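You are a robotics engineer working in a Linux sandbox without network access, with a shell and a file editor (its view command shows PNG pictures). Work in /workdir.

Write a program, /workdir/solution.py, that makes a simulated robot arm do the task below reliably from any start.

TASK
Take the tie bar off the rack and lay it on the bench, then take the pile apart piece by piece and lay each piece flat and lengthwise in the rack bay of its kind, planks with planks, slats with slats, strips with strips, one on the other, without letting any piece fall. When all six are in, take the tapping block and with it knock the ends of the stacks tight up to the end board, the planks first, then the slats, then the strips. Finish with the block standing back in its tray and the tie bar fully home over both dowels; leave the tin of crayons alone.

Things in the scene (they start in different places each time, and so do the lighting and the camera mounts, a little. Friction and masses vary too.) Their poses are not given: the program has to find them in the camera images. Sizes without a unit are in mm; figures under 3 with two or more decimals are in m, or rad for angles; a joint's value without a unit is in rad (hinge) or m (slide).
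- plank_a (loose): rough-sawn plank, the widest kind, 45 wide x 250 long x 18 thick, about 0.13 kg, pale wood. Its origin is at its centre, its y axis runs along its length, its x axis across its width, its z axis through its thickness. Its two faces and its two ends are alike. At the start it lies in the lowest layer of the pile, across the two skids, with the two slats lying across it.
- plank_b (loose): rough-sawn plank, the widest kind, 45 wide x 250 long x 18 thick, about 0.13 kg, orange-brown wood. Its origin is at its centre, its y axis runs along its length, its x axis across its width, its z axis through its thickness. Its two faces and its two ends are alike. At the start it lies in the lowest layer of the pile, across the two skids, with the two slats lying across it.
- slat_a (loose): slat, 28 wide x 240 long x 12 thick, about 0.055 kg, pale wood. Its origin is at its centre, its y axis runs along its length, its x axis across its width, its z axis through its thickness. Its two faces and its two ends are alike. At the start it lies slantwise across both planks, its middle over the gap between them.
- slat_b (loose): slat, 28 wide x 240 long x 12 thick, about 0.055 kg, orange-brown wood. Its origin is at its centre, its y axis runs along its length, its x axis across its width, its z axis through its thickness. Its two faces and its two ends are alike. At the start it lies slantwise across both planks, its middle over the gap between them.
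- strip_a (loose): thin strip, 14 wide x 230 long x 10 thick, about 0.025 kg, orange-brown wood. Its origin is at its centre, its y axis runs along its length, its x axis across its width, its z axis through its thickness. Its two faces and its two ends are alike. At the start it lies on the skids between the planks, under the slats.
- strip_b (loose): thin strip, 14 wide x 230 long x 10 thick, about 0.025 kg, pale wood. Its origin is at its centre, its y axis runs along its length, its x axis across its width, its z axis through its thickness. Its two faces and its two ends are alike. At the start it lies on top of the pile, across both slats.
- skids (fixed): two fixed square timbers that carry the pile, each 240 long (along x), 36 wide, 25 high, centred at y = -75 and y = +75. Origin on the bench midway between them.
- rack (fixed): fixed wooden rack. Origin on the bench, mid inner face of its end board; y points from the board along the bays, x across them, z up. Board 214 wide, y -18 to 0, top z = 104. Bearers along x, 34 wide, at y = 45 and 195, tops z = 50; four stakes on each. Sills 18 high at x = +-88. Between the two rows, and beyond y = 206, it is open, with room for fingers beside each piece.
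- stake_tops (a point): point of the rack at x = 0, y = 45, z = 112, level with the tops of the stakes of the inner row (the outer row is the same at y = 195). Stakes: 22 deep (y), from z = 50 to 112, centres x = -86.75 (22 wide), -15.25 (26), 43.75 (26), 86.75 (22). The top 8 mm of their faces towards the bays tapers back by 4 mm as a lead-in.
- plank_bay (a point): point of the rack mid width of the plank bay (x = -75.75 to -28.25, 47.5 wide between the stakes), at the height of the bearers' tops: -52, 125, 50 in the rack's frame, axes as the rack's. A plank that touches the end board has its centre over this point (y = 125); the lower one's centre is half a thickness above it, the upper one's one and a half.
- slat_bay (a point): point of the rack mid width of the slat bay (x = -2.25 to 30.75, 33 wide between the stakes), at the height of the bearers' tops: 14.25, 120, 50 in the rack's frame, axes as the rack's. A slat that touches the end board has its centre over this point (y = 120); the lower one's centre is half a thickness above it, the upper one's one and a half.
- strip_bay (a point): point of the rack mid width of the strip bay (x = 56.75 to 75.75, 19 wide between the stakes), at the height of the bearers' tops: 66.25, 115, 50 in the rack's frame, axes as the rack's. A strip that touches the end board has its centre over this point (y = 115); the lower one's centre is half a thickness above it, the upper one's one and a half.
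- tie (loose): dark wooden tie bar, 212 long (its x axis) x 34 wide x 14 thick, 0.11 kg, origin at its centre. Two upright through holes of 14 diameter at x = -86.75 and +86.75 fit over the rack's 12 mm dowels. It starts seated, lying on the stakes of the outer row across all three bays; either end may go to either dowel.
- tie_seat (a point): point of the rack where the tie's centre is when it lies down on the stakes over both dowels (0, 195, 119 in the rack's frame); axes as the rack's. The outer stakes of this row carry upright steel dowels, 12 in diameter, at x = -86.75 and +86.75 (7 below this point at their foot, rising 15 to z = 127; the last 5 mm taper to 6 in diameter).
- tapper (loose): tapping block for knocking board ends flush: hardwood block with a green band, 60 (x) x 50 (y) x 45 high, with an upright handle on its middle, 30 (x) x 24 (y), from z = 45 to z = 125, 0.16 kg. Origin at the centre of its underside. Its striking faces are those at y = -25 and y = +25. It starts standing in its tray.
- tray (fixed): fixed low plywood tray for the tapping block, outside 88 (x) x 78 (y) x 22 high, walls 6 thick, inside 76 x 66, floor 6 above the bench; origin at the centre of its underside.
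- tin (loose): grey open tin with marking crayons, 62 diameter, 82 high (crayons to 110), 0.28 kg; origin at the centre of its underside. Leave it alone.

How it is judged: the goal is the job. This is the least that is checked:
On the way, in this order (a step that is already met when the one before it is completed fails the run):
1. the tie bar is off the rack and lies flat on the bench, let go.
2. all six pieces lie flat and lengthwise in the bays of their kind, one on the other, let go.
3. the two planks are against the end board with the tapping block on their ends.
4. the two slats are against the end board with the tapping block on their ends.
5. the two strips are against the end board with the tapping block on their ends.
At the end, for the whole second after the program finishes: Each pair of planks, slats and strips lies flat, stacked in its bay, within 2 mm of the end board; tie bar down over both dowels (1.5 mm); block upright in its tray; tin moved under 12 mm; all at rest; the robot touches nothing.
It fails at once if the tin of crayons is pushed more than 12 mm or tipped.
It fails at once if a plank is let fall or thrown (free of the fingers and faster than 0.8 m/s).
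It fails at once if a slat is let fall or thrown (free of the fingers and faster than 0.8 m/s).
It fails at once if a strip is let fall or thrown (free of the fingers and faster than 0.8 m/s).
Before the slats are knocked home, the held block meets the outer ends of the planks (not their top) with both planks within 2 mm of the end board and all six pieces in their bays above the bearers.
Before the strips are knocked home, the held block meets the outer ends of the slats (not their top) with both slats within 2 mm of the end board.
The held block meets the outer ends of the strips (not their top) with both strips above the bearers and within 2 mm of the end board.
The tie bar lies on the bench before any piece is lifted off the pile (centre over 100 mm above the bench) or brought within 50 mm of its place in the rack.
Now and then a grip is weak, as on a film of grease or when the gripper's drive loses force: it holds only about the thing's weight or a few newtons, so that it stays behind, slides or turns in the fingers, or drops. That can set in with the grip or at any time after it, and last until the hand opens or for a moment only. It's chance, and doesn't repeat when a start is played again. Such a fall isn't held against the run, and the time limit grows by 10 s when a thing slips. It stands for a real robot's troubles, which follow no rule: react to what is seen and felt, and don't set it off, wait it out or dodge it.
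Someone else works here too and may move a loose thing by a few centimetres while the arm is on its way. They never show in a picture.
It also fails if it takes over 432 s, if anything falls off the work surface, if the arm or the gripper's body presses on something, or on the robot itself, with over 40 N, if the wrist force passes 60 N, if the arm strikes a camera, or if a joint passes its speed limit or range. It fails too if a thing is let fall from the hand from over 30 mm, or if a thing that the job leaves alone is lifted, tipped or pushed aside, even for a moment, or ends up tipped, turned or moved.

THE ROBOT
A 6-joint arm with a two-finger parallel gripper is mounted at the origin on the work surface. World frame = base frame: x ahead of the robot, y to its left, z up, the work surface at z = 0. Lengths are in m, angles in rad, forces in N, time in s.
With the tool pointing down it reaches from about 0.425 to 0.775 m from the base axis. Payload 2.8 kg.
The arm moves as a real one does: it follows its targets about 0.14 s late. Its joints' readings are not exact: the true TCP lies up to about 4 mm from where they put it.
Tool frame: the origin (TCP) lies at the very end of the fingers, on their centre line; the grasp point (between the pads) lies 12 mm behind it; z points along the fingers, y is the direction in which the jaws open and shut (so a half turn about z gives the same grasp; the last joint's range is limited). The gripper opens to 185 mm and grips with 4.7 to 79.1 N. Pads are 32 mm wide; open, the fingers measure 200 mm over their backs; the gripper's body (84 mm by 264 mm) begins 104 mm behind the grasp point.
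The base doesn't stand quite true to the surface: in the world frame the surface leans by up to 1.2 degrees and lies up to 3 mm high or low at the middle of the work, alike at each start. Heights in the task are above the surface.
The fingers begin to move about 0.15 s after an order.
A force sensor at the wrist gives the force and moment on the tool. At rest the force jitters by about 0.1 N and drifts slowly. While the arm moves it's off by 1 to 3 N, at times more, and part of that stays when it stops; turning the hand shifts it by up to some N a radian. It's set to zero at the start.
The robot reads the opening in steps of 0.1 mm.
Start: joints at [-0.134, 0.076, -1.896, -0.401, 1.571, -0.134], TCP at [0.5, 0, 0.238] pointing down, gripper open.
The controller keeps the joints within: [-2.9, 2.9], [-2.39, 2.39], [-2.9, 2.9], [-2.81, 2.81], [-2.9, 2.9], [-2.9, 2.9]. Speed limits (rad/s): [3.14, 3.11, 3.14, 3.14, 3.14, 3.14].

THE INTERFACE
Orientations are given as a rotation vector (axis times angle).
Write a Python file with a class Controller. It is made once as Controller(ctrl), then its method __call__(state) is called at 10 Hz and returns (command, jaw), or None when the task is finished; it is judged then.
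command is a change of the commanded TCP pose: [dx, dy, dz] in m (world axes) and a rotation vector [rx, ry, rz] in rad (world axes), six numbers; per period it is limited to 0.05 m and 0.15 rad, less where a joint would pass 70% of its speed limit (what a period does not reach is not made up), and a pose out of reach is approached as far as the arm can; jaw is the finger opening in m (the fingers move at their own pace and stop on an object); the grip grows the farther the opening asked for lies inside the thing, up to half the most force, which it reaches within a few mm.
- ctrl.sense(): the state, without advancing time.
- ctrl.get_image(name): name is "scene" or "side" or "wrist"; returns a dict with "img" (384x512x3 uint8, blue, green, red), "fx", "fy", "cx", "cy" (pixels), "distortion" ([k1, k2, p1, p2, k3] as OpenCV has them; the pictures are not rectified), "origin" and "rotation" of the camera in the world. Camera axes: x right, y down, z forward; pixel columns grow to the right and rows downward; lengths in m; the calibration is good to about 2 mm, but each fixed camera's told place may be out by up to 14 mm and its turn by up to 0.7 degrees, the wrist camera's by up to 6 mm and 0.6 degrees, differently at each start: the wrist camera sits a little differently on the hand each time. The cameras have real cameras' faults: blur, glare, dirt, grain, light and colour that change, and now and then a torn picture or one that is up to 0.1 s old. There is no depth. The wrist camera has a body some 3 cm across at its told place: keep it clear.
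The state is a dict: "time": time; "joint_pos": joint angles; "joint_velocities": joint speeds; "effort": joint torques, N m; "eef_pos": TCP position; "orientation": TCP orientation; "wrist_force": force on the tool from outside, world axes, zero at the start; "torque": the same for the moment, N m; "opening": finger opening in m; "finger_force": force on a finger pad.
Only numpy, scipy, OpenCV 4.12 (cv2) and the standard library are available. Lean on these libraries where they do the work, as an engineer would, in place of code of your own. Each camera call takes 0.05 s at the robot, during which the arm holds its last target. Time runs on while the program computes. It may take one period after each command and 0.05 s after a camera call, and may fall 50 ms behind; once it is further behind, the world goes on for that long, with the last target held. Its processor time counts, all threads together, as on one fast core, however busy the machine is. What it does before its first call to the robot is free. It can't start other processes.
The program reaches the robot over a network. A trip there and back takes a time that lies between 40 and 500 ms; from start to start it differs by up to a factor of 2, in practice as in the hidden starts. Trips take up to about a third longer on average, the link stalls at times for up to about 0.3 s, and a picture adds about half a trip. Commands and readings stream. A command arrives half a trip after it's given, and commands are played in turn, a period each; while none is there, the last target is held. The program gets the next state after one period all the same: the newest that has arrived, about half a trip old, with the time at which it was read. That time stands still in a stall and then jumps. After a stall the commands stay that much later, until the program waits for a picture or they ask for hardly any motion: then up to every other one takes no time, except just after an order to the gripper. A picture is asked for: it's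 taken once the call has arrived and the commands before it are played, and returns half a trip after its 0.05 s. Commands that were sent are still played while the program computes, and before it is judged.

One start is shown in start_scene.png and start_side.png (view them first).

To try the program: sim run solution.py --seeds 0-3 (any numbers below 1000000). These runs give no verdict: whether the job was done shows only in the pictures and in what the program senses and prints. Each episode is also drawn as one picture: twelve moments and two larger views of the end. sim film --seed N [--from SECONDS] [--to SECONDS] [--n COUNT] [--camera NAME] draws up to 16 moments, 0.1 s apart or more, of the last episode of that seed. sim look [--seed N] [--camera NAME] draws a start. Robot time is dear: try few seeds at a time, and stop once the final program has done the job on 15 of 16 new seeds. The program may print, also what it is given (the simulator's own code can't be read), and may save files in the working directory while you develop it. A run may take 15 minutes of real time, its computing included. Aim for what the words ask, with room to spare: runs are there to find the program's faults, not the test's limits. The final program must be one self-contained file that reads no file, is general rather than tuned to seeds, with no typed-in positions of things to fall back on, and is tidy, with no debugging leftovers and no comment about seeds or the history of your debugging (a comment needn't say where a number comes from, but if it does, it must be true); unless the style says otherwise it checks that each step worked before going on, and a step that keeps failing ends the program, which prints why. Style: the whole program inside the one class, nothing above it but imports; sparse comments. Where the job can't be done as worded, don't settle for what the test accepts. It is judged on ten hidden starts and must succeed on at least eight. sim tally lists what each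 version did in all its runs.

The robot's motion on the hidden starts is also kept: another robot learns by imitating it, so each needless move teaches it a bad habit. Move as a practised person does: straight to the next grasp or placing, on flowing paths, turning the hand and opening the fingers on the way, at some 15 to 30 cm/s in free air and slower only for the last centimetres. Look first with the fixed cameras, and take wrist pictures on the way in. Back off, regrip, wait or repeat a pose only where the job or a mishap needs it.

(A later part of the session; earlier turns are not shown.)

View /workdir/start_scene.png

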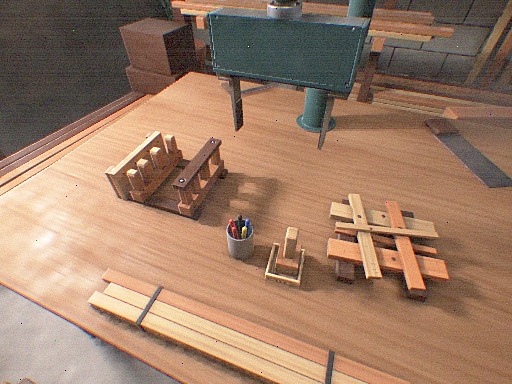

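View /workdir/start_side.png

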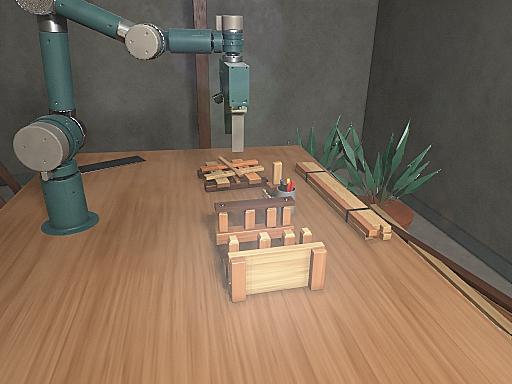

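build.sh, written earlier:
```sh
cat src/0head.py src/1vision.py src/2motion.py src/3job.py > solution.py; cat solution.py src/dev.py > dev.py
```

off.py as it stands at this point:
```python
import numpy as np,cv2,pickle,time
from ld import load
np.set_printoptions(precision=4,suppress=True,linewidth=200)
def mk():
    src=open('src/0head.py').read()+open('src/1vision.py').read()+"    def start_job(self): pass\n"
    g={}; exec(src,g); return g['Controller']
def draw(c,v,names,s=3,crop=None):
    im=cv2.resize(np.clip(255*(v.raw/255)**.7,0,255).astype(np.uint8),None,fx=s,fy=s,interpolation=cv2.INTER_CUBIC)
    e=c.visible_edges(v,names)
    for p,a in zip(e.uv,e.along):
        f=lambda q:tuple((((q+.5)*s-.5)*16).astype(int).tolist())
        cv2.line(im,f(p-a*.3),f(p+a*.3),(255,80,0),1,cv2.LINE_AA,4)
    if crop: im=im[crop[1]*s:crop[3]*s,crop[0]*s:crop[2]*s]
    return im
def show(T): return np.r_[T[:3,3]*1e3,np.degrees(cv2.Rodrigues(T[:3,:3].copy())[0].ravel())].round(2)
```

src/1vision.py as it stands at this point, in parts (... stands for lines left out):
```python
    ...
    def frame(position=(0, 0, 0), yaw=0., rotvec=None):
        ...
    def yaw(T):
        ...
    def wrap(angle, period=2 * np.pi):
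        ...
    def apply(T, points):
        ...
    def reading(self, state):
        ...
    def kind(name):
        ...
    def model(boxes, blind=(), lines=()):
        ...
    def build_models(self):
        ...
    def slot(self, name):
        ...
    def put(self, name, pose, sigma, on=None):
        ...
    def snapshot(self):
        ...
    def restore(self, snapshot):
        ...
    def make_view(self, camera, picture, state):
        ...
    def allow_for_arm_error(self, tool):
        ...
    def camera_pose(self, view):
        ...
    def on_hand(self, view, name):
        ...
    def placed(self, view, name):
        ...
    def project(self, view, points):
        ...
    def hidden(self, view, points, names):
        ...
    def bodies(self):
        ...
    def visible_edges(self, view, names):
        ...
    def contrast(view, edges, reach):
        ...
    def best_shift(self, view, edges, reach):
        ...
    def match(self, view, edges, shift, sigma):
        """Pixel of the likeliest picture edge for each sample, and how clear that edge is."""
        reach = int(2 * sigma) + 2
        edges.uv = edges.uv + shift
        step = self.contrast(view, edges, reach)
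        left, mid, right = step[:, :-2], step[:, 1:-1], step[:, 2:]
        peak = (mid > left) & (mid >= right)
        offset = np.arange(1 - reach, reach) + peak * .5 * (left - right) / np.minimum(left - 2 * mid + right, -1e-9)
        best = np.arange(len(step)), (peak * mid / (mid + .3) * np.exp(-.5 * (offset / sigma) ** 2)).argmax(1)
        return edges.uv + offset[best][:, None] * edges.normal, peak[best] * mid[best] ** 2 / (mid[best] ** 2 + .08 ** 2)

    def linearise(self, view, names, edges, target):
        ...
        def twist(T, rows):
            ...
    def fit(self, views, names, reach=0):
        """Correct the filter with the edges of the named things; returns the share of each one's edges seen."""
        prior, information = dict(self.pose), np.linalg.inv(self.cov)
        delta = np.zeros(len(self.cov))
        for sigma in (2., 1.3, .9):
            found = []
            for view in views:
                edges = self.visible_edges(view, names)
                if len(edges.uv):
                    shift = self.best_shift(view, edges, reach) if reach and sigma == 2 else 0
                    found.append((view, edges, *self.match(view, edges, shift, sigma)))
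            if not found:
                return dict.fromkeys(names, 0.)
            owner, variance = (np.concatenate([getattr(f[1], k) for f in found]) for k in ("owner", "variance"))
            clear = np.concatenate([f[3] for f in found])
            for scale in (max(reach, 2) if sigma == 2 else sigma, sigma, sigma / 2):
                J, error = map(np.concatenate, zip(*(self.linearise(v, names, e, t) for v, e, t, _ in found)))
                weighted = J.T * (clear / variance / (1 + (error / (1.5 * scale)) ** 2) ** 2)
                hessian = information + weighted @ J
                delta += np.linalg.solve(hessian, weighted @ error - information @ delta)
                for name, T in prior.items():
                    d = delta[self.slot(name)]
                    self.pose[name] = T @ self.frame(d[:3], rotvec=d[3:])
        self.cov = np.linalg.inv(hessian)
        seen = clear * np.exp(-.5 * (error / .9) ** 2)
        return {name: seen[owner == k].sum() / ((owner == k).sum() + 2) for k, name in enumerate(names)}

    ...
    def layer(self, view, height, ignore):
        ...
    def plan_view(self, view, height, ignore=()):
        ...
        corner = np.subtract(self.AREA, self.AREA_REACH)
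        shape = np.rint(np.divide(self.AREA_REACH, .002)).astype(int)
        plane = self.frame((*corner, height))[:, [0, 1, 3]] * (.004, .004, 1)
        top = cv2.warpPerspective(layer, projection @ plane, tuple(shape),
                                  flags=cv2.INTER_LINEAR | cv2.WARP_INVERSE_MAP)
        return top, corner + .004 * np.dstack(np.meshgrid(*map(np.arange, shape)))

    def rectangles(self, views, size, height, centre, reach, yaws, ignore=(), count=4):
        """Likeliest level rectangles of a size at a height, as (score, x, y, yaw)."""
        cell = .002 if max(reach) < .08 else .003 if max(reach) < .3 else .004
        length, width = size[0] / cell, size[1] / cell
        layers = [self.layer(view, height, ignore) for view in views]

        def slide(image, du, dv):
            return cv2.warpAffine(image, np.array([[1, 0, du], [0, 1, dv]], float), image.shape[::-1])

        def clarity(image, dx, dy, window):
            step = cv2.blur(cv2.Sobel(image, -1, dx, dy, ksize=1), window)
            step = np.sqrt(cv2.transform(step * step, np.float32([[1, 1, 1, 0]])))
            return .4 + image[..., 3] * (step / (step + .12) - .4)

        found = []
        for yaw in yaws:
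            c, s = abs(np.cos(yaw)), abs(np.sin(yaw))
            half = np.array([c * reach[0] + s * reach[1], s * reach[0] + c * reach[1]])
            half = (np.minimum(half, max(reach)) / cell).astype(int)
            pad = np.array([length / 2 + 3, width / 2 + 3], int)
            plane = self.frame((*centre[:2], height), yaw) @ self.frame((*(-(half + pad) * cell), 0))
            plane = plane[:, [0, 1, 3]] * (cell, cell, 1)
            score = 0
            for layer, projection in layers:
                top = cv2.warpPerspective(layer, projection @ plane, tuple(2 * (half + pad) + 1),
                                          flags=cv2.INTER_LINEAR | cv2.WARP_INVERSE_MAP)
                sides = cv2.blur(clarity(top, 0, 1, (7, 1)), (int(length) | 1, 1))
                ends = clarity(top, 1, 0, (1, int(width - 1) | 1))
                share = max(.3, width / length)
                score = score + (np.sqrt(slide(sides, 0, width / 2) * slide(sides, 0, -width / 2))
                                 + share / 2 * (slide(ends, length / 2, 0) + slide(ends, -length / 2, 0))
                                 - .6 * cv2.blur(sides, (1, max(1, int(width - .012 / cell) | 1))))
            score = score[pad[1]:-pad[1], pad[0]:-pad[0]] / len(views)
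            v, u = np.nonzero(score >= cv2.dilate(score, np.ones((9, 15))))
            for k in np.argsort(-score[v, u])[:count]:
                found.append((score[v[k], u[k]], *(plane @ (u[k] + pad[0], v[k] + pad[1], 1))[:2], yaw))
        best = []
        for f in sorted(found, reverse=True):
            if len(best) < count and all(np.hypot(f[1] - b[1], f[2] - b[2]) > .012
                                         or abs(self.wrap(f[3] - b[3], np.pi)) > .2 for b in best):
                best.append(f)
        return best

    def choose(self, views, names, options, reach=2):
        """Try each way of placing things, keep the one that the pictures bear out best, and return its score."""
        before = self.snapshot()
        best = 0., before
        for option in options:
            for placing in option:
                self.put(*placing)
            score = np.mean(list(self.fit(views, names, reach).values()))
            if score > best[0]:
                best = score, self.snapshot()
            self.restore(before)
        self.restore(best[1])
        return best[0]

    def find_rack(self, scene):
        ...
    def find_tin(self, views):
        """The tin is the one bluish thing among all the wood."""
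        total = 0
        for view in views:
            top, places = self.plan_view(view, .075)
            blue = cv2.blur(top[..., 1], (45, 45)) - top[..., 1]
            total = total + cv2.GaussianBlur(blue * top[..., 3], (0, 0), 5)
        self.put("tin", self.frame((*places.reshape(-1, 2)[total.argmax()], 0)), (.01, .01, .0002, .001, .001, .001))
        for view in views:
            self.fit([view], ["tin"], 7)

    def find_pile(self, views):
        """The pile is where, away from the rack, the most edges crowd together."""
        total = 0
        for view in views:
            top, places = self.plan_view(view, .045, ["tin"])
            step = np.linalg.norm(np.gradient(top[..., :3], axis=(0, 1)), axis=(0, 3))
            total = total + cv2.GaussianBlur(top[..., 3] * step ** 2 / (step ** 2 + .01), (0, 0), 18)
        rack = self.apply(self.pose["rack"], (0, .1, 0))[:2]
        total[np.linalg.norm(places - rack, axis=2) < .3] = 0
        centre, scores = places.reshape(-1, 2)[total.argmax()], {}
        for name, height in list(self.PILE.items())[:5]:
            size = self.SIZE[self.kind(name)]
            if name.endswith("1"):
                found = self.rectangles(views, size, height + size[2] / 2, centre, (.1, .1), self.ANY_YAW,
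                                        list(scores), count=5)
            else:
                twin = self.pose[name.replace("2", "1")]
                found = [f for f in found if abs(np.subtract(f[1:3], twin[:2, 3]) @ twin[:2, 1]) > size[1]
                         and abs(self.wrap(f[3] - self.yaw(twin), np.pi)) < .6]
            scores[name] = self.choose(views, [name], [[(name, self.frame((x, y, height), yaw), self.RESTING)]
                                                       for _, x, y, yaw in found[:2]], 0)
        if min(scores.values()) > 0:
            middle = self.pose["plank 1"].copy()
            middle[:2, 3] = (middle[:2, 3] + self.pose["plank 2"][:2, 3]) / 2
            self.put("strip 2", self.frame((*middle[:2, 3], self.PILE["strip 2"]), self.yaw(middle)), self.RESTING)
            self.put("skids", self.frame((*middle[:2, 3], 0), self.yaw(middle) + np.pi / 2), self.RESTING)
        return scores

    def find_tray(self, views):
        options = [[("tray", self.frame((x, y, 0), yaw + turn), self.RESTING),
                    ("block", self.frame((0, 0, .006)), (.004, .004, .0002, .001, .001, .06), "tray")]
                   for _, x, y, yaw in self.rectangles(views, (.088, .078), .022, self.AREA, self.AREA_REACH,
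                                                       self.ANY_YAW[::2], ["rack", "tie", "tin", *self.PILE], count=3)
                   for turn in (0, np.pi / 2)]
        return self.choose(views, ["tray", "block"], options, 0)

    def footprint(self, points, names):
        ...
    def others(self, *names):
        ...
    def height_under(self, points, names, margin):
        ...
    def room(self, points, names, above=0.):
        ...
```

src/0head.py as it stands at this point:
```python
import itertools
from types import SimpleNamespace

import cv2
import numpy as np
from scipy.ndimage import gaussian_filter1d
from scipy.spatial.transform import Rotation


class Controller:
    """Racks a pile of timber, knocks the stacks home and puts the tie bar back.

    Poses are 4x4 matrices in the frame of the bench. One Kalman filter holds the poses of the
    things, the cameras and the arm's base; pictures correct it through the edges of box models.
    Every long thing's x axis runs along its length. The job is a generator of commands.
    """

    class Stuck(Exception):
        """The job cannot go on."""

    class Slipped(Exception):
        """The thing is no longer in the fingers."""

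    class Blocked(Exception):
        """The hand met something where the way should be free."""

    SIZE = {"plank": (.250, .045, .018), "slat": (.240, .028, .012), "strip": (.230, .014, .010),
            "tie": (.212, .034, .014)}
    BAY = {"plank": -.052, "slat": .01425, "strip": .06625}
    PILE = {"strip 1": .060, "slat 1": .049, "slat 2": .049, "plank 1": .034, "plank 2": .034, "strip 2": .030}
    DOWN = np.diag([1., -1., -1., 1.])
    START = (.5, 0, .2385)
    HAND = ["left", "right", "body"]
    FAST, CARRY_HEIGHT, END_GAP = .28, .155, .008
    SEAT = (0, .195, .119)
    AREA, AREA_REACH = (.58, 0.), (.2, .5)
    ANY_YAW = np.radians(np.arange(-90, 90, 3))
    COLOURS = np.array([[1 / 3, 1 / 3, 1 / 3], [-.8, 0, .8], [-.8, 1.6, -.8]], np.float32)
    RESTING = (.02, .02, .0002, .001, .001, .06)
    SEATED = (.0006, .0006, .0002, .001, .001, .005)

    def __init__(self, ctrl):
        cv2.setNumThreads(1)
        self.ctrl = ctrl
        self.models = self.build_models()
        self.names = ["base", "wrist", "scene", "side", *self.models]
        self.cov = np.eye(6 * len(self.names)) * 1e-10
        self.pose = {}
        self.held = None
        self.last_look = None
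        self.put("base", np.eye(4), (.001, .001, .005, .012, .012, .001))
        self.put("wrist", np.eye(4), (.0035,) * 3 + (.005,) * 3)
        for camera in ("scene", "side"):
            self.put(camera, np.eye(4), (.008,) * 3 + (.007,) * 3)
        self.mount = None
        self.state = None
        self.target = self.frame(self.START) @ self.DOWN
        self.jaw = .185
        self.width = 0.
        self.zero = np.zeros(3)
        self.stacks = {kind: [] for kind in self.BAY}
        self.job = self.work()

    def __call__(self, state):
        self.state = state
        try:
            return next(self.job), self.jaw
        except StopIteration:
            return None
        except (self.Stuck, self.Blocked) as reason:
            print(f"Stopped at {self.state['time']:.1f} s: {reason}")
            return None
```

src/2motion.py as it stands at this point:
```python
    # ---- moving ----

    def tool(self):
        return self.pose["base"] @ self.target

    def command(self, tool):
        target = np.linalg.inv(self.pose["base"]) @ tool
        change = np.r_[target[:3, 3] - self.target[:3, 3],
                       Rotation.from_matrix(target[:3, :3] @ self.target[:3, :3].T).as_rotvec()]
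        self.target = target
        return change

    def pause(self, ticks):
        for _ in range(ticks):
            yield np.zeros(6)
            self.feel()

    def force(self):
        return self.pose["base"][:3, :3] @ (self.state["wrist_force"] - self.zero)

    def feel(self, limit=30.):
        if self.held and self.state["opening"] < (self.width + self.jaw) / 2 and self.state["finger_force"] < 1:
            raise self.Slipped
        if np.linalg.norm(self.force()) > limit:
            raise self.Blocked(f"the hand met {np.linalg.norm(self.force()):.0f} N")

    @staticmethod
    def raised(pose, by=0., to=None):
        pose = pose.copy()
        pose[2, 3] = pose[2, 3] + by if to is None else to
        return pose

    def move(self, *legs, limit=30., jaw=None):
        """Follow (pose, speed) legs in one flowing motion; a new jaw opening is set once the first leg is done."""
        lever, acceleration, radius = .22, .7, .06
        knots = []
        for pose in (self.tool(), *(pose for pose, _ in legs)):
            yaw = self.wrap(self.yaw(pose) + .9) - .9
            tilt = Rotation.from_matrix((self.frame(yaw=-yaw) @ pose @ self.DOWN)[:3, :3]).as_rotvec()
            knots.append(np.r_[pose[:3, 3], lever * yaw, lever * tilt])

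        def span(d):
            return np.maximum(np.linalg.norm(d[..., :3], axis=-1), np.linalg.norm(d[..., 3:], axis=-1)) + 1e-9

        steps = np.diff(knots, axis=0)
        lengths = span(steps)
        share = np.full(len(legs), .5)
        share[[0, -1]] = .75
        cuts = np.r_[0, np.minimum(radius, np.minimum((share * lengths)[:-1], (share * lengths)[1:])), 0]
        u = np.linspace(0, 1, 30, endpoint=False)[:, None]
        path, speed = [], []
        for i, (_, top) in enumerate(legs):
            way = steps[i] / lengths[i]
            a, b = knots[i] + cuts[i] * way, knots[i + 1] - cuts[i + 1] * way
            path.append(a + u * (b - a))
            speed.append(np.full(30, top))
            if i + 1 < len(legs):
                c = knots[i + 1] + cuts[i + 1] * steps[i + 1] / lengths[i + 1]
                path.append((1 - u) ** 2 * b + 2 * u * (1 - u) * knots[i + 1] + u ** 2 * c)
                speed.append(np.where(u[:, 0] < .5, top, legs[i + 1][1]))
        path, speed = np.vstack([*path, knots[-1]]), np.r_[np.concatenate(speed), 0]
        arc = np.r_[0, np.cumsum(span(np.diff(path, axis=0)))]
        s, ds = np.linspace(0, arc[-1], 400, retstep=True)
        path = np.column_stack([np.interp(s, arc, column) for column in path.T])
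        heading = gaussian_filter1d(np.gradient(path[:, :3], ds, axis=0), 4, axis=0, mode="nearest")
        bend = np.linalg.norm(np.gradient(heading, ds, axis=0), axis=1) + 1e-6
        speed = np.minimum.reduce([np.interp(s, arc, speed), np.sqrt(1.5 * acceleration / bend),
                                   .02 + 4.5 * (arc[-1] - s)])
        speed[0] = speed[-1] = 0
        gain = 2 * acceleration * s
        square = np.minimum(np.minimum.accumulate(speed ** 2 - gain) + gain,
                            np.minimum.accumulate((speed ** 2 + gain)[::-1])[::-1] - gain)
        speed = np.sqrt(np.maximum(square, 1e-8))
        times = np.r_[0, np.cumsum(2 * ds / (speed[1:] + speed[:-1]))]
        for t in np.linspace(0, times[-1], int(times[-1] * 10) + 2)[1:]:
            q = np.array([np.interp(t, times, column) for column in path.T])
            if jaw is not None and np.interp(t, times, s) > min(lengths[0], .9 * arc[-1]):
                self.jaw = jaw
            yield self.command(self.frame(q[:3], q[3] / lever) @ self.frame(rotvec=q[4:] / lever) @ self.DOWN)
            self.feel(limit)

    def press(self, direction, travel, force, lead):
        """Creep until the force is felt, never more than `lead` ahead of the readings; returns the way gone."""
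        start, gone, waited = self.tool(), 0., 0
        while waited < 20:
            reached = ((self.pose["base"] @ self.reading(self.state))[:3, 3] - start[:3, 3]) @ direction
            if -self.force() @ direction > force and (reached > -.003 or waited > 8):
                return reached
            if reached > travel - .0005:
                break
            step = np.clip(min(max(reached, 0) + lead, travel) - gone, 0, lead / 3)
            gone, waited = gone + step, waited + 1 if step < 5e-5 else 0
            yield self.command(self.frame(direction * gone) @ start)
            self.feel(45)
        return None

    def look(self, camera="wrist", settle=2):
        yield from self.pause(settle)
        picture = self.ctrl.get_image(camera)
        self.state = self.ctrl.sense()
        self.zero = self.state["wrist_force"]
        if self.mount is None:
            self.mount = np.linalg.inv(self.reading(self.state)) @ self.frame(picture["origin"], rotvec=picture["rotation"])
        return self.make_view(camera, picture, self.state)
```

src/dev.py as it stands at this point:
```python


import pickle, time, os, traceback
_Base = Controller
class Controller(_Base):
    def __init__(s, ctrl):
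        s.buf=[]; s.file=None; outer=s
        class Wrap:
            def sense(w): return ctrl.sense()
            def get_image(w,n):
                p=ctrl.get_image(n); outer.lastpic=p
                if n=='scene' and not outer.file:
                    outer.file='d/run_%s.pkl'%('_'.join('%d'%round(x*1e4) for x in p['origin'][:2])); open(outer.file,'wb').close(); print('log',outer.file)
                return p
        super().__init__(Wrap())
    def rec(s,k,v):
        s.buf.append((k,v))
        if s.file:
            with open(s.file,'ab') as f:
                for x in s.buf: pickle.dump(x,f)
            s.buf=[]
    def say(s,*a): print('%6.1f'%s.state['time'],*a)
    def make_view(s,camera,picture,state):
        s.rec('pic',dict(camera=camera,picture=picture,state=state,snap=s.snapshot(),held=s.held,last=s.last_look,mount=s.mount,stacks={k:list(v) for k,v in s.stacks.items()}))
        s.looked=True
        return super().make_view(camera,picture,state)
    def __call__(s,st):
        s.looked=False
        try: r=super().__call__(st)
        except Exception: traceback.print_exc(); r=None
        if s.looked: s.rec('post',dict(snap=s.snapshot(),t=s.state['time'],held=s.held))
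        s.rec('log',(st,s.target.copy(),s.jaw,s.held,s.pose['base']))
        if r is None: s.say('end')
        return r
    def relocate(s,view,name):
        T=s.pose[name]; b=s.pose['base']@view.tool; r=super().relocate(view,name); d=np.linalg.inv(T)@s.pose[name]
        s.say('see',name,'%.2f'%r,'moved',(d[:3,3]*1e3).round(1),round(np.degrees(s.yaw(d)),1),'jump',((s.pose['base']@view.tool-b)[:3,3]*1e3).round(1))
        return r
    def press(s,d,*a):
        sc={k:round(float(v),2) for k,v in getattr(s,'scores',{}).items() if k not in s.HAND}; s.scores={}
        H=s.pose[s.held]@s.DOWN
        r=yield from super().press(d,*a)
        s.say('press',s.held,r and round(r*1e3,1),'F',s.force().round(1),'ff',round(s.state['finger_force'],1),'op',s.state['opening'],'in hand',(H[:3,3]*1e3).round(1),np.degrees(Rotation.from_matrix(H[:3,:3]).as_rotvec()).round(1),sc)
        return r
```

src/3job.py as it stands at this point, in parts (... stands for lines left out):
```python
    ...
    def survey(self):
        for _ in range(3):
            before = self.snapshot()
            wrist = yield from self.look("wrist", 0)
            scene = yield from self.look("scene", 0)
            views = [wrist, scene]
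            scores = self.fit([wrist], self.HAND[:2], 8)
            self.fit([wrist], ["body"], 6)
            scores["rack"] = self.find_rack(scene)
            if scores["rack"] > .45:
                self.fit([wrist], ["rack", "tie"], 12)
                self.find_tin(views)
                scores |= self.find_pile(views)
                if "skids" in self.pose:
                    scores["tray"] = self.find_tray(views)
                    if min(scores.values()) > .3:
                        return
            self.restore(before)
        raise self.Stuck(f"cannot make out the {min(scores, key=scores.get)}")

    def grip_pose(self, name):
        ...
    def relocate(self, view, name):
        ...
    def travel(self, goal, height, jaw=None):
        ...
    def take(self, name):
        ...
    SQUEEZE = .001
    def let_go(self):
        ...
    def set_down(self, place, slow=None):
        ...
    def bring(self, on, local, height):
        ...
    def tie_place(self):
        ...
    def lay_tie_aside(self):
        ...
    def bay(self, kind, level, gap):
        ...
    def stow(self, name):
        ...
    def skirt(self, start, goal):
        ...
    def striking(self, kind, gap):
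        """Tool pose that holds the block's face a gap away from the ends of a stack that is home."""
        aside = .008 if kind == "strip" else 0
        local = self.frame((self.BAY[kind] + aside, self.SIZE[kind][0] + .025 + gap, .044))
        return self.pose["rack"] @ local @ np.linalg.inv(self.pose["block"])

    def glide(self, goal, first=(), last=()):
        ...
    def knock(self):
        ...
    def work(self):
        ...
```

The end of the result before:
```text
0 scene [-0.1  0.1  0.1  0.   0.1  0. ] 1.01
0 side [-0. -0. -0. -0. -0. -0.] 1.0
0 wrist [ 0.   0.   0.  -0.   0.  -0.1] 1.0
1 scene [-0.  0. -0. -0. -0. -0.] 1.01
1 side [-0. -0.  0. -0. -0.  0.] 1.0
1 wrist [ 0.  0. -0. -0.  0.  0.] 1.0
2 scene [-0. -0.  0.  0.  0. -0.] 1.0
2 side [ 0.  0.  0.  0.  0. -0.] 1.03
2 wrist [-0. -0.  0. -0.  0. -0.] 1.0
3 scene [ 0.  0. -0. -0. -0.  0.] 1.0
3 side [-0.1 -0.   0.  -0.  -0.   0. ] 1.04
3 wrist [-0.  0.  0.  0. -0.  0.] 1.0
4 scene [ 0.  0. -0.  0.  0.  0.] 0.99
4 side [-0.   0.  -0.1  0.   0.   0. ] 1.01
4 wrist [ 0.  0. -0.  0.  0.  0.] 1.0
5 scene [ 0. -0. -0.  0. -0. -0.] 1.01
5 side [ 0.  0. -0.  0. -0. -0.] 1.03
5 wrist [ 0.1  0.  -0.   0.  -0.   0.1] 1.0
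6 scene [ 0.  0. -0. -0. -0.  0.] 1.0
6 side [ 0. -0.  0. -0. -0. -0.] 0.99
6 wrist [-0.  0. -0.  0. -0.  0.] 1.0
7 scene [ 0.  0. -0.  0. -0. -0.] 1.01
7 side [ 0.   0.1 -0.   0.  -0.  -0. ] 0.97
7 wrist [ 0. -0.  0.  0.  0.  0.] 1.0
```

```bash
cd /workdir; python3 - <<'E'
s=open('src/1vision.py').read()
s=s.replace("(mid[best] ** 2 + .08 ** 2)","(mid[best] ** 2 + .06 ** 2)")
s=s.replace('''    def choose(self, views, names, options, reach=2):''','''    def choose(self, views, names, options, reach=0, floor=0.):''')
s=s.replace("best = 0., before","best = floor, before").replace('''        self.restore(best[1])
        return best[0]''','''        self.restore(best[1])
        return 0. if best[1] is before else best[0]''')
s=s.replace("found[:2]], 0)","found[:2]])").replace('["tray", "block"], options, 0)','["tray", "block"], options)')
s=s.replace('''        for view in views:
            self.fit([view], ["tin"], 7)
''','''        self.fit(views, ["tin"], 12)
''')
a=s.index("        if min(scores.values()) > 0:"); b=s.index("        return scores\n")
s=s[:a]+'''        if min(scores.values()) > 0:
            middle = (self.pose["plank 1"][:2, 3] + self.pose["plank 2"][:2, 3]) / 2
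            across = self.yaw(self.pose["plank 1"]) + np.pi / 2
            self.choose(views, ["skids"], [[("skids", self.frame((*middle, 0), across + turn), self.RESTING)]
                                           for turn in (-.07, 0, .07)], 5)
'''+s[b:]
s=s.replace("def rectangles(self, views, size, height, centre, reach, yaws, ignore=(), count=4):","def rectangles(self, views, size, height, centre, reach, yaws, ignore=(), count=4):")
s+='''    def lying(self, name, x, y, yaw, thickness):
        """How a long thing comes to rest over a point: on the upper hull of what is beneath it."""
        length, width, _ = self.SIZE[self.kind(name)]
        level = self.frame((x, y, 0), yaw)
        s = np.linspace(-length / 2, length / 2, 40)
        floor = self.height_under(self.apply(level, np.outer(s, (1, 0, 0))), self.others(name), width / 2 - .002)
        slopes = np.linspace(-.6, .6, 121)
        heights = (floor - np.outer(slopes, s)).max(1)
        k = (heights + 1e-4 * np.abs(slopes)).argmin()
        return level @ self.frame((0, 0, heights[k]), rotvec=(0, -np.arctan(slopes[k]), 0)) @ self.frame((0, 0, thickness / 2))

    def coincides(self, pose, name):
        """Whether a pose found for a thing is really the outline of another."""
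        for other in self.others(name):
            if self.kind(other) in self.SIZE or other == "skids":
                d = np.linalg.inv(self.pose[other]) @ pose
                aside = abs(d[1, 3]) - (.075 if other == "skids" else 0)
                if abs(aside) < .013 and abs(d[0, 3]) < .06 and abs(d[1, 0]) < .1:
                    return True
        return False

    def relocate(self, view, name):
        """Find a level thing afresh near its last place, since someone may have moved it."""
        T = self.pose[name]
        if name == "block":
            size, top, span = (.030, .024), .125, np.arange(-24, 25, 4)
        else:
            size = self.SIZE[self.kind(name)]
            top, span = size[2] / 2, np.arange(-30, 31, 2)
        found = self.rectangles([view], size, T[2, 3] + top, T[:2, 3], (.06, .06), self.yaw(T) + np.radians(span))
        poses = [self.frame((x, y, T[2, 3]), yaw) for score, x, y, yaw in found if score > found[0][0] - .15]
        poses = [p for p in poses if name == "block" or not self.coincides(p, name)][:2] or [T]
        return self.choose([view], [name], [[(name, p, self.RESTING)] for p in poses], floor=.35)

    def find_fallen(self, views, name, centre):
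        """Find a thing that has left the hand, level or leaning on something."""
        self.pose.pop(name, None)
        if name == "block":
            found = self.rectangles(views, (.030, .024), .128, centre, (.12, .12), self.ANY_YAW[::4], count=6)
            return self.choose(views, [name], [[(name, self.frame((x, y, .003), yaw), (.02, .02, .004, .03, .03, .1))]
                                               for _, x, y, yaw in found], 2, .35)
        size = self.SIZE[self.kind(name)]
        eye = self.camera_pose(views[0])[:3, 3]
        poses = []
        for base in (0, .025, .05, .08, .112):
            for _, x, y, yaw in self.rectangles(views[:1], size, base + size[2], centre, (.15, .15), self.ANY_YAW, count=7):
                sight = np.array([x, y, base + size[2]]) - eye
                pose = level = self.frame((x, y, base + size[2] / 2), yaw)
                for _ in range(2):
                    top = eye + sight * (pose[2, 3] + size[2] / 2 - eye[2]) / sight[2]
                    pose = self.lying(name, *top[:2], yaw, size[2])
                for p in (pose, level):
                    if not self.coincides(p, name) and all(np.abs(p - q)[:3, [0, 3]].T.ravel() @ ([.1] * 3 + [1] * 3) > .005 for q in poses):
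                        poses.append(p)
        kind = self.kind(name)
        if kind in self.BAY:
            for gap in (0, .008, .016, .024):
                pose = self.pose["rack"] @ self.bay(kind, len(self.stacks[kind]), gap)
                if np.linalg.norm(pose[:2, 3] - centre) < .06:
                    poses.append(pose)
        return self.choose(views, [name], [[(name, p, (.01, .01, .004, .04, .04, .05))] for p in poses], 2, .4)

'''
open('src/1vision.py','w').write(s)

s=open('src/0head.py').read()
s=s.replace('''    class Slipped(Exception):
        """The thing is no longer in the fingers."""

    class Blocked(Exception):
        """The hand met something where the way should be free."""
''','''    class Mishap(Exception):
        """A step went wrong and can be tried again."""
''').replace("except (self.Stuck, self.Blocked) as reason","except (self.Stuck, self.Mishap) as reason")
s=s.replace('''    SEAT =''','''    FIRM, LIGHT = .006, .00045
    SEAT =''').replace("        self.stacks =","        self.fallen = set()\n        self.trail = deque(maxlen=3)\n        self.knocked = []\n        self.stacks =")
s=s.replace("import itertools\n","import itertools\nfrom collections import deque\n").replace("        self.state = state\n","        self.state = state\n        self.trail.append(state[\"eef_pos\"])\n")
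open('src/0head.py','w').write(s)

s=open('src/2motion.py').read()
a=s.index("    def feel("); b=s.index("    @staticmethod\n    def raised")
s=s[:a]+'''    def actual(self):
        return self.pose["base"] @ self.reading(self.state)

    def feel(self, limit=30.):
        if self.held and self.state["opening"] < self.width - .00025 and self.state["finger_force"] < 1:
            name, self.held = self.held, None
            self.pose[name] = self.actual() @ self.pose[name]
            self.pose[name][:3, 3] += self.trail[0] - self.trail[-1]
            raise self.Mishap(f"the {name} slipped out of the fingers")
        if np.linalg.norm(self.force()) > limit:
            raise self.Mishap(f"the hand met {np.linalg.norm(self.force()):.0f} N where the way should be free")

'''+s[b:]
s=s.replace("a new jaw opening is set once the first leg is done.","a new jaw opening is set once the fingers are clear.")
s=s.replace("np.interp(t, times, s) > min(lengths[0], .9 * arc[-1])","(q[2] > min(path[0, 2] + .045, .14) or t > .6 * times[-1])")
s=s.replace("            self.feel(limit)\n","            if limit:\n                self.feel(limit)\n")
a=s.index("    def press(")
s=s[:a]+'''    def press(self, direction, travel, force, lead):
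        """Creep until a force is felt, at most `lead` ahead of the readings; returns the way gone, None if nothing is felt."""
        start, gone, waited = self.tool(), 0., 0
        while waited < 15:
            reached = (self.actual()[:3, 3] - start[:3, 3]) @ direction
            if -self.force() @ direction > force and (reached > -.003 or waited > 7):
                yield self.command(self.frame(direction * min(gone, reached + lead / 4)) @ start)
                return reached
            if reached > travel - .0005:
                break
            step = np.clip(min(max(reached, 0) + lead, travel) - gone, 0, lead / 3)
            gone, waited = gone + step, waited + 1 if step < 5e-5 else 0
            yield self.command(self.frame(direction * gone) @ start)
            self.feel(45)
        return None

    def travel(self, goal, height, jaw=None):
        """Up, over and down to the goal."""
        here = self.tool()
        if np.linalg.norm(goal[:2, 3] - here[:2, 3]) < .03:
            height = max(here[2, 3], goal[2, 3])
        over = [self.raised(p, to=height) for p in (here, goal) if p[2, 3] < height - .005]
        yield from self.move(*((p, self.FAST) for p in (*over, goal)), jaw=jaw)

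    def look(self, camera="wrist", settle=2, free=True):
        """Take a picture; a torn one, in which the hand is not where it belongs, is taken again."""
        yield from self.pause(settle)
        for _ in range(3):
            picture = self.ctrl.get_image(camera)
            self.state = self.ctrl.sense()
            first = self.mount is None
            if first:
                told = self.frame(picture["origin"], rotvec=picture["rotation"])
                self.mount = np.linalg.inv(self.reading(self.state)) @ told
            view = self.make_view(camera, picture, self.state)
            if camera != "wrist" or first or self.choose([view], self.HAND, [[]], floor=.35):
                break
        if free:
            self.zero = self.state["wrist_force"]
        if camera == "wrist" and np.linalg.norm(view.tool[:3, 3] - self.target[:3, 3]) > .008:
            self.target = view.tool
        self.feel()
        return view

'''
open('src/2motion.py','w').write(s)
E
cat > src/3job.py <<'E'
    # ---- looking at the work ----

    def survey(self):
        for _ in range(3):
            before = self.snapshot()
            wrist = yield from self.look("wrist", 0)
            scene = yield from self.look("scene", 0)
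            views = [wrist, scene]
            scores = self.fit([wrist], self.HAND[:2], 8)
            self.fit([wrist], ["body"], 6)
            scores["rack"] = self.find_rack(scene)
            if scores["rack"] > .45:
                self.fit([wrist], ["rack", "tie"], 12)
                self.find_tin(views)
                scores |= self.find_pile(views)
                if "skids" in self.pose:
                    scores["tray"] = self.find_tray(views)
                    if min(scores.values()) > .35:
                        return
            self.restore(before)
        raise self.Stuck(f"cannot make out the {min(scores, key=scores.get)}")

    def stowed(self):
        return [name for stack in self.stacks.values() for name in stack]

    def near(self, name, reach=.22):
        centre = self.apply(self.pose[name], (0, .13 if name == "rack" else 0, 0))
        return np.linalg.norm(centre[:2] - self.tool()[:2, 3]) < reach

    def orient(self, view, *skip):
        """Fit whatever stands near the hand, which also gives the bench's height and lean there."""
        scores = {}
        if self.near("rack", .3):
            scores = self.fit([view], ["rack"], 4)
        names = [n for n in self.others("rack", *skip, *self.stowed(), *self.fallen) if self.near(n)]
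        for name in names:
            self.put(name, self.frame(self.pose[name][:3, 3], self.yaw(self.pose[name])), self.NUDGED)
        return scores | (self.fit([view], names, 3) if names else {})

    def see_rack(self):
        for _ in range(3):
            view = yield from self.look()
            if self.choose([view], ["rack"], [[]], 5, .4):
                return view
        raise self.Stuck("cannot make out the rack")

    def check_hold(self, view):
        """See how the thing sits in the fingers; returns whether it has slid or turned since it was taken."""
        name, T = self.held, self.pose[self.held]
        if name == "block":
            changes = [self.frame((0, 0, z)) for z in (0, .006, .012, .02, .03, .043)]
            changes += [self.frame((0, 0, -.02), rotvec=(0, a, 0)) @ self.frame((0, 0, .02)) for a in (-.3, -.15, .15, .3)]
        else:
            changes = [self.frame(rotvec=(0, a, 0)) for a in (-.2, -.08, .08, .2)] + [self.frame((x, 0, 0)) for x in (-.008, .008)]
        before = self.snapshot()
        score = self.fit([view], [name])[name]
        steady = self.snapshot()
        self.restore(before)
        if self.choose([view], [name], [[(name, c @ T, (.003, .0002, .003, .003, .05, .005))] for c in changes],
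                       floor=max(score + .1, .35)):
            change = np.linalg.inv(T) @ self.pose[name]
            return np.linalg.norm(change[:3, 3]) > .004 or abs(change[2, 0]) > .05
        self.restore(steady)
        return False

    # ---- taking and setting down ----

    def grip_pose(self, name):
        """Tool pose and finger opening for taking a thing near its middle, clear of its neighbours."""
        T = self.pose[name]
        if abs(self.wrap(self.yaw(T) - self.yaw(self.pose["rack"]) + .87)) > np.pi / 2:
            T = T @ self.frame(yaw=np.pi)
        if name == "block":
            return T @ self.frame((0, 0, .06)) @ self.DOWN, .05
        _, width, thickness = self.SIZE[self.kind(name)]
        best = None
        for shift, clearance in itertools.product((0, .012, -.012, -.025, .028, .045), (.009, .006, .004)):
            tips = self.apply(T, [(shift + x, side * (width / 2 + clearance + y), thickness / 2)
                                  for x in (-.016, 0, .016) for y in (-.002, .003, .008) for side in (1, -1)])
            depth = min(thickness - .003, (tips[:, 2] - self.height_under(tips, self.others(name), .002)).min() - .002)
            merit = min(depth, .006) + .2 * depth + .3 * clearance - .1 * abs(shift)
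            if best is None or merit > best[0]:
                best = merit, shift, max(depth, .005), width + 2 * clearance
        return T @ self.frame((best[1], 0, thickness / 2 - best[2])) @ self.DOWN, best[3]

    def see_target(self, name):
        for _ in range(2):
            view = yield from self.look()
            if name in self.fallen:
                self.orient(view)
                self.cov[self.slot(name), self.slot(name)] += np.diag(np.square(self.NUDGED))
                if self.choose([view], [name], [[]], 3, .4):
                    return
                continue
            scores = self.orient(view, *([name] if self.near("rack") else []))
            if self.relocate(view, name):
                for other in self.PILE:
                    if other != name and other in scores and self.pose[other][2, 3] > self.pose[name][2, 3] - .006:
                        self.relocate(view, other)
                return
        raise self.Mishap(f"the {name} is not where it was")

    def take(self, name):
        grip, opening = self.grip_pose(name)
        hover = .1 if name == "block" else .06
        yield from self.travel(self.raised(grip, hover), max(self.CARRY_HEIGHT, grip[2, 3] + hover), opening)
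        yield from self.see_target(name)
        grip, self.jaw = self.grip_pose(name)
        yield from self.move((grip @ self.frame((0, 0, .03 - hover)), .2), (grip @ self.frame((0, 0, -.012)), .15),
                             (grip, .06), limit=12)
        self.width = .024 if name == "block" else self.SIZE[self.kind(name)][1]
        self.jaw = self.width - self.FIRM
        for _ in range(18):
            yield from self.pause(1)
            if self.state["finger_force"] > 15 and abs(self.state["opening"] - self.width) < .0012:
                break
        else:
            raise self.Mishap(f"no firm grip on the {name}")
        inside = np.linalg.inv(self.tool()) @ self.pose[name]
        self.put(name, self.frame(inside[:3, 3] * (1, 0, 1)) @ self.DOWN, (.0015, .0002, .0007, .003, .008, .005))
        self.held = name
        self.fallen.discard(name)

    def holding(self, place):
        """Tool pose that brings the held thing to a place."""
        return place @ np.linalg.inv(self.pose[self.held])

    def set_down(self, place, lead_in=0.):
        """Lower the held thing in a light grip, slowly past a lead-in at that height, feel it land and let go."""
        name, goal = self.held, self.holding(place)
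        self.jaw = self.width - self.LIGHT
        legs = [(self.raised(goal, lead_in + .008), .15), (self.raised(goal, max(lead_in - .01, .01)), .045)] if lead_in else []
        yield from self.move(*legs, (self.raised(goal, .007), .08 if lead_in else .2), (self.raised(goal, .0005), .04), limit=20)
        landed = yield from self.press(np.array([0, 0, -1.]), .005, 3, .002)
        self.held = None
        self.jaw = self.width + (.026 if name == "block" else .012)
        self.put(name, place, self.NUDGED)
        yield from self.pause(3)
        if landed is None or landed < -.003:
            raise self.Mishap(f"the {name} did not land as expected")

    def bring_to_rack(self, local):
        """Carry the held thing to above its place in the rack, and look at both."""
        droop = .125 * abs((self.tool() @ self.pose[self.held])[2, 0])
        hover = self.raised(self.holding(self.pose["rack"] @ local), to=self.CARRY_HEIGHT - .01)
        yield from self.travel(hover, self.CARRY_HEIGHT + droop)
        view = yield from self.see_rack()
        self.check_hold(view)

    def persist(self, name, deliver, done):
        """Take a thing and deliver it; after a mishap, find out where it is and go on from there."""
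        for _ in range(6):
            try:
                if self.held != name:
                    yield from self.take(name)
                yield from deliver()
                return
            except self.Mishap as mishap:
                print(f"{self.state['time']:.1f} s: {mishap}")
                reason = mishap
            try:
                yield from self.back_off(name)
            except self.Mishap as mishap:
                print(f"{self.state['time']:.1f} s: {mishap}")
            if self.held != name:
                yield from self.search(name)
                if done():
                    self.fallen.discard(name)
                    return
        raise self.Stuck(f"still no success with the {name}: {reason}")

    def back_off(self, name):
        push = self.force()
        if np.linalg.norm(push) > 8:
            yield from self.move((self.frame(.006 * push / np.linalg.norm(push)) @ self.actual(), .15), limit=None)
            yield from self.pause(0)
            for _ in range(6):
                yield np.zeros(6)
        self.jaw = self.width - self.FIRM if self.held else max(self.jaw, self.width + .014)
        if self.held and name != "block":
            yield from self.move((self.raised(self.tool(), to=self.CARRY_HEIGHT), .12))
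        elif not self.held:
            yield from self.pause(2)

    def search(self, name):
        """Look for a thing from above the place where it was last known."""
        last = self.pose[name]
        yaw = self.wrap(self.yaw(self.tool()))
        for aside in (0, .07, -.07):
            spot = (self.frame(last[:3, 3], yaw) @ self.frame((-.03 + aside, 0, 0)))[:2, 3]
            spot *= np.clip(np.linalg.norm(spot), .45, .72) / np.linalg.norm(spot)
            yield from self.travel(self.frame((*spot, .2), yaw) @ self.DOWN, .2, .1)
            wrist = yield from self.look()
            scene = yield from self.look("scene", 0)
            self.pose.pop(name, None)
            self.orient(wrist)
            self.fit([scene], ["rack", "skids", "tray"], 2)
            if self.find_fallen([wrist, scene], name, last[:2, 3]):
                self.fallen.add(name)
                return
        raise self.Stuck(f"cannot find the {name}")

    # ---- the steps of the job ----

    def free_place(self):
        """A spot for the tie bar on the near side of the bench, beside the way from pile to rack."""
        middle = np.arctan2(*(self.apply(self.pose["rack"], self.SEAT) + self.pose["skids"][:3, 3])[1::-1])
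        best = None
        for radius, bearing in itertools.product((.43, .46, .5, .55), middle + np.linspace(-.3, .3, 13)):
            place = self.frame(yaw=bearing) @ self.frame((radius, 0, .007), -np.pi / 2)
            room = self.room(self.apply(place, np.outer(np.linspace(-.1, .1, 7), (1, 0, 0))), self.others("tie")).min()
            merit = min(room, .08) - .5 * radius - .01 * abs(bearing - middle)
            if best is None or merit > best[0]:
                best = merit, place
        return best[1]

    def lay_tie_aside(self):
        place = self.free_place()
        here, goal = self.tool(), self.holding(place)
        height = max(here[2, 3] + .05, self.CARRY_HEIGHT)
        yield from self.move((self.raised(here, .005), .015), (self.raised(here, .016), .05), (self.raised(here, to=height), .2),
                             (self.raised(goal, to=height - .02), self.FAST), (self.raised(goal, .035), self.FAST), limit=35)
        view = yield from self.look()
        self.orient(view)
        self.check_hold(view)
        yield from self.set_down(place)

    def bay(self, kind, level, gap):
        length, _, thickness = self.SIZE[kind]
        return self.frame((self.BAY[kind], length / 2 + gap, .05 + (level + .5) * thickness), -np.pi / 2)

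    def lies_at(self, name, place, tolerance):
        d = np.linalg.inv(place) @ self.pose[name]
        return (np.abs(d[:3, 3]) < tolerance).all() and np.abs(d[1:3, 0]).max() < .04

    def stow(self, name):
        kind = self.kind(name)
        local = self.bay(kind, len(self.stacks[kind]), self.END_GAP)

        def deliver():
            yield from self.bring_to_rack(local)
            yield from self.set_down(self.pose["rack"] @ local, .112 + self.SIZE[kind][2] / 2 - local[2, 3])

        yield from self.persist(name, deliver, lambda: self.lies_at(name, self.pose["rack"] @ local, (.01, .004, .004)))
        self.put(name, local, self.IN_BAY, "rack")
        self.stacks[kind].append(name)

    def glide(self, goal, first):
        """Carry the block low over the bench, round the tin, after a first leg."""
        start, end = first[0][:2, 3], goal[:2, 3]
        grid = np.array(list(itertools.product(np.arange(.44, .76, .015), np.arange(-.45, .46, .015))))
        grid = grid[(self.apply(np.linalg.inv(self.pose["rack"]), np.c_[grid, np.zeros(len(grid))])[:, 1] > .3)]
        u = np.linspace(0, 1, 12)[:, None, None]
        ways = np.concatenate([start + u * (grid - start), end + u * (grid - end)])
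        room = np.linalg.norm(ways - self.pose["tin"][:2, 3], axis=2).min(0)
        length = np.linalg.norm(grid - start, axis=1) + np.linalg.norm(grid - end, axis=1)
        cost = length + .05 * np.linalg.norm(grid - (start + end) / 2, axis=1) + 10 * np.maximum(.1 - room, 0)
        turn = goal.copy()
        turn[:2, 3] = grid[cost.argmin()]
        yield from self.move(first, (turn, .22), (goal, .22))

    def striking(self, kind, gap):
        """Tool pose that holds the block's face a gap away from the ends of a stack that is home."""
        aside = .008 if kind == "strip" else 0
        return self.holding(self.pose["rack"] @ self.frame((self.BAY[kind] + aside, self.SIZE[kind][0] + .025 + gap, .044)))

    def regrip_block(self):
        """Stand the block on the bench before the rack, to be taken afresh."""
        place = self.pose["rack"] @ self.frame((self.BAY["slat"] - .02, .32, 0))
        above = self.raised(self.holding(place), to=self.tool()[2, 3])
        yield from self.move((self.frame(.02 * self.pose["rack"][:3, 1]) @ self.tool(), .1), (above, .15))
        yield from self.set_down(place)
        yield from self.take("block")

    def knock_home(self):
        todo = [kind for kind in self.BAY if kind not in self.knocked]
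        if todo:
            ready, here = self.striking(todo[0], .035), self.tool()
            low = here[2, 3] < ready[2, 3] - .01
            yield from self.glide(ready, (self.raised(here, to=ready[2, 3]) if low else self.frame(.015 * self.pose["rack"][:3, 1]) @ here, .12))
            view = yield from self.see_rack()
            if self.check_hold(view):
                yield from self.regrip_block()
                raise self.Mishap("the block slid in the fingers")
            scores = self.fit([view], [stack[-1] for stack in self.stacks.values()])
            if min(scores.values()) < .25:
                raise self.Stuck(f"the {min(scores, key=scores.get)} is not in its bay")
        back = []
        for kind in todo:
            yield from self.move(*back, (self.striking(kind, .024), .15), (self.striking(kind, .013), .1),
                                 (self.striking(kind, 0), .035), limit=25)
            stop = yield from self.press(-self.pose["rack"][:3, 1], .005, 7, .002)
            view = yield from self.look(settle=0, free=False)
            if self.check_hold(view) or stop is None or abs(stop) > .0035:
                yield from self.regrip_block()
                raise self.Mishap(f"the {kind}s did not come up firmly against the end board")
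            for level, name in enumerate(self.stacks[kind]):
                self.put(name, self.bay(kind, level, 0), self.IN_BAY, "rack")
            self.knocked.append(kind)
            back = [(self.striking(kind, .018), .12)]
        leave = (self.striking("strip", .025), .12) if todo else (self.raised(self.tool(), to=.104), .12)
        yield from self.glide(self.raised(self.holding(self.tray_place()), .036), leave)
        view = yield from self.look()
        self.orient(view)
        self.check_hold(view)
        yield from self.set_down(self.tray_place())

    def tray_place(self):
        tray = self.pose["tray"]
        turned = abs(self.wrap(self.yaw(tray) - self.yaw(self.pose["rack"]) + .87)) > np.pi / 2
        return tray @ self.frame((0, 0, .006), np.pi * turned)

    def seat_tie(self):
        seat = self.frame(self.SEAT)
        yield from self.bring_to_rack(seat)
        yield from self.set_down(self.pose["rack"] @ seat, .015)
        yield from self.move((self.raised(self.tool(), .06), .2))
        view = yield from self.see_rack()
        seen = self.choose([view], ["tie"], [[("tie", seat, (.002, .002, .003, .01, .03, .02), "rack")]], floor=.35)
        if not (seen and self.tie_is_home()):
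            raise self.Mishap("the tie bar is not down over the dowels")

    def tie_is_home(self):
        return self.lies_at("tie", self.pose["rack"] @ self.frame(self.SEAT), .003)

    def work(self):
        yield from self.survey()
        yield from self.persist("tie", self.lay_tie_aside, lambda: self.lies_at("tie", self.free_place(), (.02, .02, .003)))
        for name in self.PILE:
            if name == "plank 1":
                # The lower strip comes into sight only now.
                self.put("strip 2", self.pose["skids"] @ self.frame((0, 0, self.PILE["strip 2"]), np.pi / 2), self.RESTING)
            yield from self.stow(name)
        yield from self.persist("block", self.knock_home, lambda: len(self.knocked) == 3
                                and self.lies_at("block", self.tray_place(), (.01, .01, .004)))
        yield from self.persist("tie", self.seat_tie, self.tie_is_home)
E
python3 - <<'E'
s=open('src/0head.py').read()
s=s.replace("    SEATED =","    NUDGED = (.003, .003, .0002, .001, .001, .02)\n    IN_BAY = (.003, .0015, .0002, .001, .001, .01)\n    SEATED =")
open('src/0head.py','w').write(s)
s=open('src/dev.py').read()
a=s.index("    def relocate")
s=s[:a]+'''    def relocate(s,view,name):
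        T=s.pose[name]; r=super().relocate(view,name); d=np.linalg.inv(T)@s.pose[name]
        if r<.5 or np.linalg.norm(d[:3,3])>.004 or abs(s.yaw(d))>.03: s.say('see',name,'%.2f'%r,'moved',(d[:3,3]*1e3).round(1),round(np.degrees(s.yaw(d)),1))
        return r
    def check_hold(s,view):
        T=s.pose[s.held]; r=super().check_hold(view); d=np.linalg.inv(T)@s.pose[s.held]; a=np.degrees(Rotation.from_matrix(d[:3,:3]).as_rotvec())
        if r or np.linalg.norm(d[:3,3])>.002 or abs(a).max()>1: s.say('hold',s.held,r,(d[:3,3]*1e3).round(1),a.round(1))
        return r
    def find_fallen(s,views,name,c):
        t=time.process_time(); r=super().find_fallen(views,name,c)
        if r:
            T=s.pose[name]; s.say('found',name,'%.2f'%r,(T[:3,3]*1e3).round(0),Rotation.from_matrix(T[:3,:3]).as_euler('ZYX',degrees=True).round(1),'from',(c*1e3).round(0),'cpu %.1f'%(time.process_time()-t))
        else: s.say('not found',name)
        return r
    def feel(s,*a):
        s.peak=max(getattr(s,'peak',0),np.linalg.norm(s.force())); return super().feel(*a)
    def press(s,d,*a):
        p=s.peak; h=s.held
        r=yield from super().press(d,*a)
        s.line=getattr(s,'line','')+' | %s %s F%.0f/%.0f ff%.0f'%(h[:3]+h[-1],r and round(r*1e3,1),p,np.linalg.norm(s.force()),s.state['finger_force']); s.peak=0
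        return r
'''
s=s.replace("s.say('end')","s.say('end',getattr(s,'line',''))")
open('src/dev.py','w').write(s)
E
sh build.sh; sim run dev.py --seeds 0-2
```

```text
seed 0: ran (3.98 s, 1.29 s of it while the program computed)
  peaks (forces smoothed over 0.04 s; joint_speed as a share of its limit): {'wrist_N': 0.03, 'joint_speed': 0.0}
  printed:
    Traceback (most recent call last):
      File "/workdir/dev.py", line 1070, in __call__
        try: r=super().__call__(st)
               ~~~~~~~~~~~~~~~~^^^^
      File "/workdir/dev.py", line 72, in __call__
        return next(self.job), self.jaw
               ~~~~^^^^^^^^^^
      File "/workdir/dev.py", line 1032, in work
        yield from self.survey()
      File "/workdir/dev.py", line 722, in survey
        scores["tray"] = self.find_tray(views)
                         ~~~~~~~~~~~~~~^^^^^^^
      File "/workdir/dev.py", line 480, in find_tray
        for _, x, y, yaw in self.rectangles(views, (.088, .078), .022, self.AREA, self.AREA_REACH,
                            ~~~~~~~~~~~~~~~^^^^^^^^^^^^^^^^^^^^^^^^^^^^^^^^^^^^^^^^^^^^^^^^^^^^^^^
      File "/workdir/dev.py", line 377, in rectangles
        layers = [self.layer(view, height, ignore) for view in views]
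                  ~~~~~~~~~~^^^^^^^^^^^^^^^^^^^^^^
      File "/workdir/dev.py", line 357, in layer
        blocked = self.hidden(view, points, ["body", "left", "right", *ignore]).reshape(96, 128)
                  ~~~~~~~~~~~^^^^^^^^^^^^^^^^^^^^^^^^^^^^^^^^^^^^^^^^^^^^^^^^^^
      File "/workdir/dev.py", line 231, in hidden
        inverse = np.linalg.inv(self.placed(view, name))
                                ~~~~~~~~~~~^^^^^^^^^^^^
      File "/workdir/dev.py", line 218, in placed
        return self.pose[name]
               ~~~~~~~~~^^^^^^
    KeyError: 'strip 2'
    log d/run_9943_1380.pkl
       1.2 end 
seed 1: ran (3.53 s, 1.35 s of it while the program computed)
  peaks (forces smoothed over 0.04 s; joint_speed as a share of its limit): {'wrist_N': 0.03, 'joint_speed': 0.0}
  printed:
    Traceback (most recent call last):
      File "/workdir/dev.py", line 1070, in __call__
        try: r=super().__call__(st)
               ~~~~~~~~~~~~~~~~^^^^
      File "/workdir/dev.py", line 72, in __call__
        return next(self.job), self.jaw
               ~~~~^^^^^^^^^^
      File "/workdir/dev.py", line 1032, in work
        yield from self.survey()
      File "/workdir/dev.py", line 722, in survey
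        scores["tray"] = self.find_tray(views)
                         ~~~~~~~~~~~~~~^^^^^^^
      File "/workdir/dev.py", line 480, in find_tray
        for _, x, y, yaw in self.rectangles(views, (.088, .078), .022, self.AREA, self.AREA_REACH,
                            ~~~~~~~~~~~~~~~^^^^^^^^^^^^^^^^^^^^^^^^^^^^^^^^^^^^^^^^^^^^^^^^^^^^^^^
      File "/workdir/dev.py", line 377, in rectangles
        layers = [self.layer(view, height, ignore) for view in views]
                  ~~~~~~~~~~^^^^^^^^^^^^^^^^^^^^^^
      File "/workdir/dev.py", line 357, in layer
        blocked = self.hidden(view, points, ["body", "left", "right", *ignore]).reshape(96, 128)
                  ~~~~~~~~~~~^^^^^^^^^^^^^^^^^^^^^^^^^^^^^^^^^^^^^^^^^^^^^^^^^^
      File "/workdir/dev.py", line 231, in hidden
        inverse = np.linalg.inv(self.placed(view, name))
                                ~~~~~~~~~~~^^^^^^^^^^^^
      File "/workdir/dev.py", line 218, in placed
        return self.pose[name]
               ~~~~~~~~~^^^^^^
    KeyError: 'strip 2'
    log d/run_9818_1609.pkl
       0.7 end 
seed 2: ran (4.12 s, 1.66 s of it while the program computed)
  peaks (forces smoothed over 0.04 s; joint_speed as a share of its limit): {'wrist_N': 0.03, 'joint_speed': 0.0}
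  printed:
    Traceback (most recent call last):
      File "/workdir/dev.py", line 1070, in __call__
        try: r=super().__call__(st)
               ~~~~~~~~~~~~~~~~^^^^
      File "/workdir/dev.py", line 72, in __call__
        return next(self.job), self.jaw
               ~~~~^^^^^^^^^^
      File "/workdir/dev.py", line 1032, in work
        yield from self.survey()
      File "/workdir/dev.py", line 722, in survey
        scores["tray"] = self.find_tray(views)
                         ~~~~~~~~~~~~~~^^^^^^^
      File "/workdir/dev.py", line 480, in find_tray
        for _, x, y, yaw in self.rectangles(views, (.088, .078), .022, self.AREA, self.AREA_REACH,
                            ~~~~~~~~~~~~~~~^^^^^^^^^^^^^^^^^^^^^^^^^^^^^^^^^^^^^^^^^^^^^^^^^^^^^^^
      File "/workdir/dev.py", line 377, in rectangles
        layers = [self.layer(view, height, ignore) for view in views]
                  ~~~~~~~~~~^^^^^^^^^^^^^^^^^^^^^^
      File "/workdir/dev.py", line 357, in layer
        blocked = self.hidden(view, points, ["body", "left", "right", *ignore]).reshape(96, 128)
                  ~~~~~~~~~~~^^^^^^^^^^^^^^^^^^^^^^^^^^^^^^^^^^^^^^^^^^^^^^^^^^
      File "/workdir/dev.py", line 231, in hidden
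        inverse = np.linalg.inv(self.placed(view, name))
                                ~~~~~~~~~~~^^^^^^^^^^^^
      File "/workdir/dev.py", line 218, in placed
        return self.pose[name]
               ~~~~~~~~~^^^^^^
    KeyError: 'strip 2'
    log d/run_9641_1704.pkl
       1.0 end 
3 run
```

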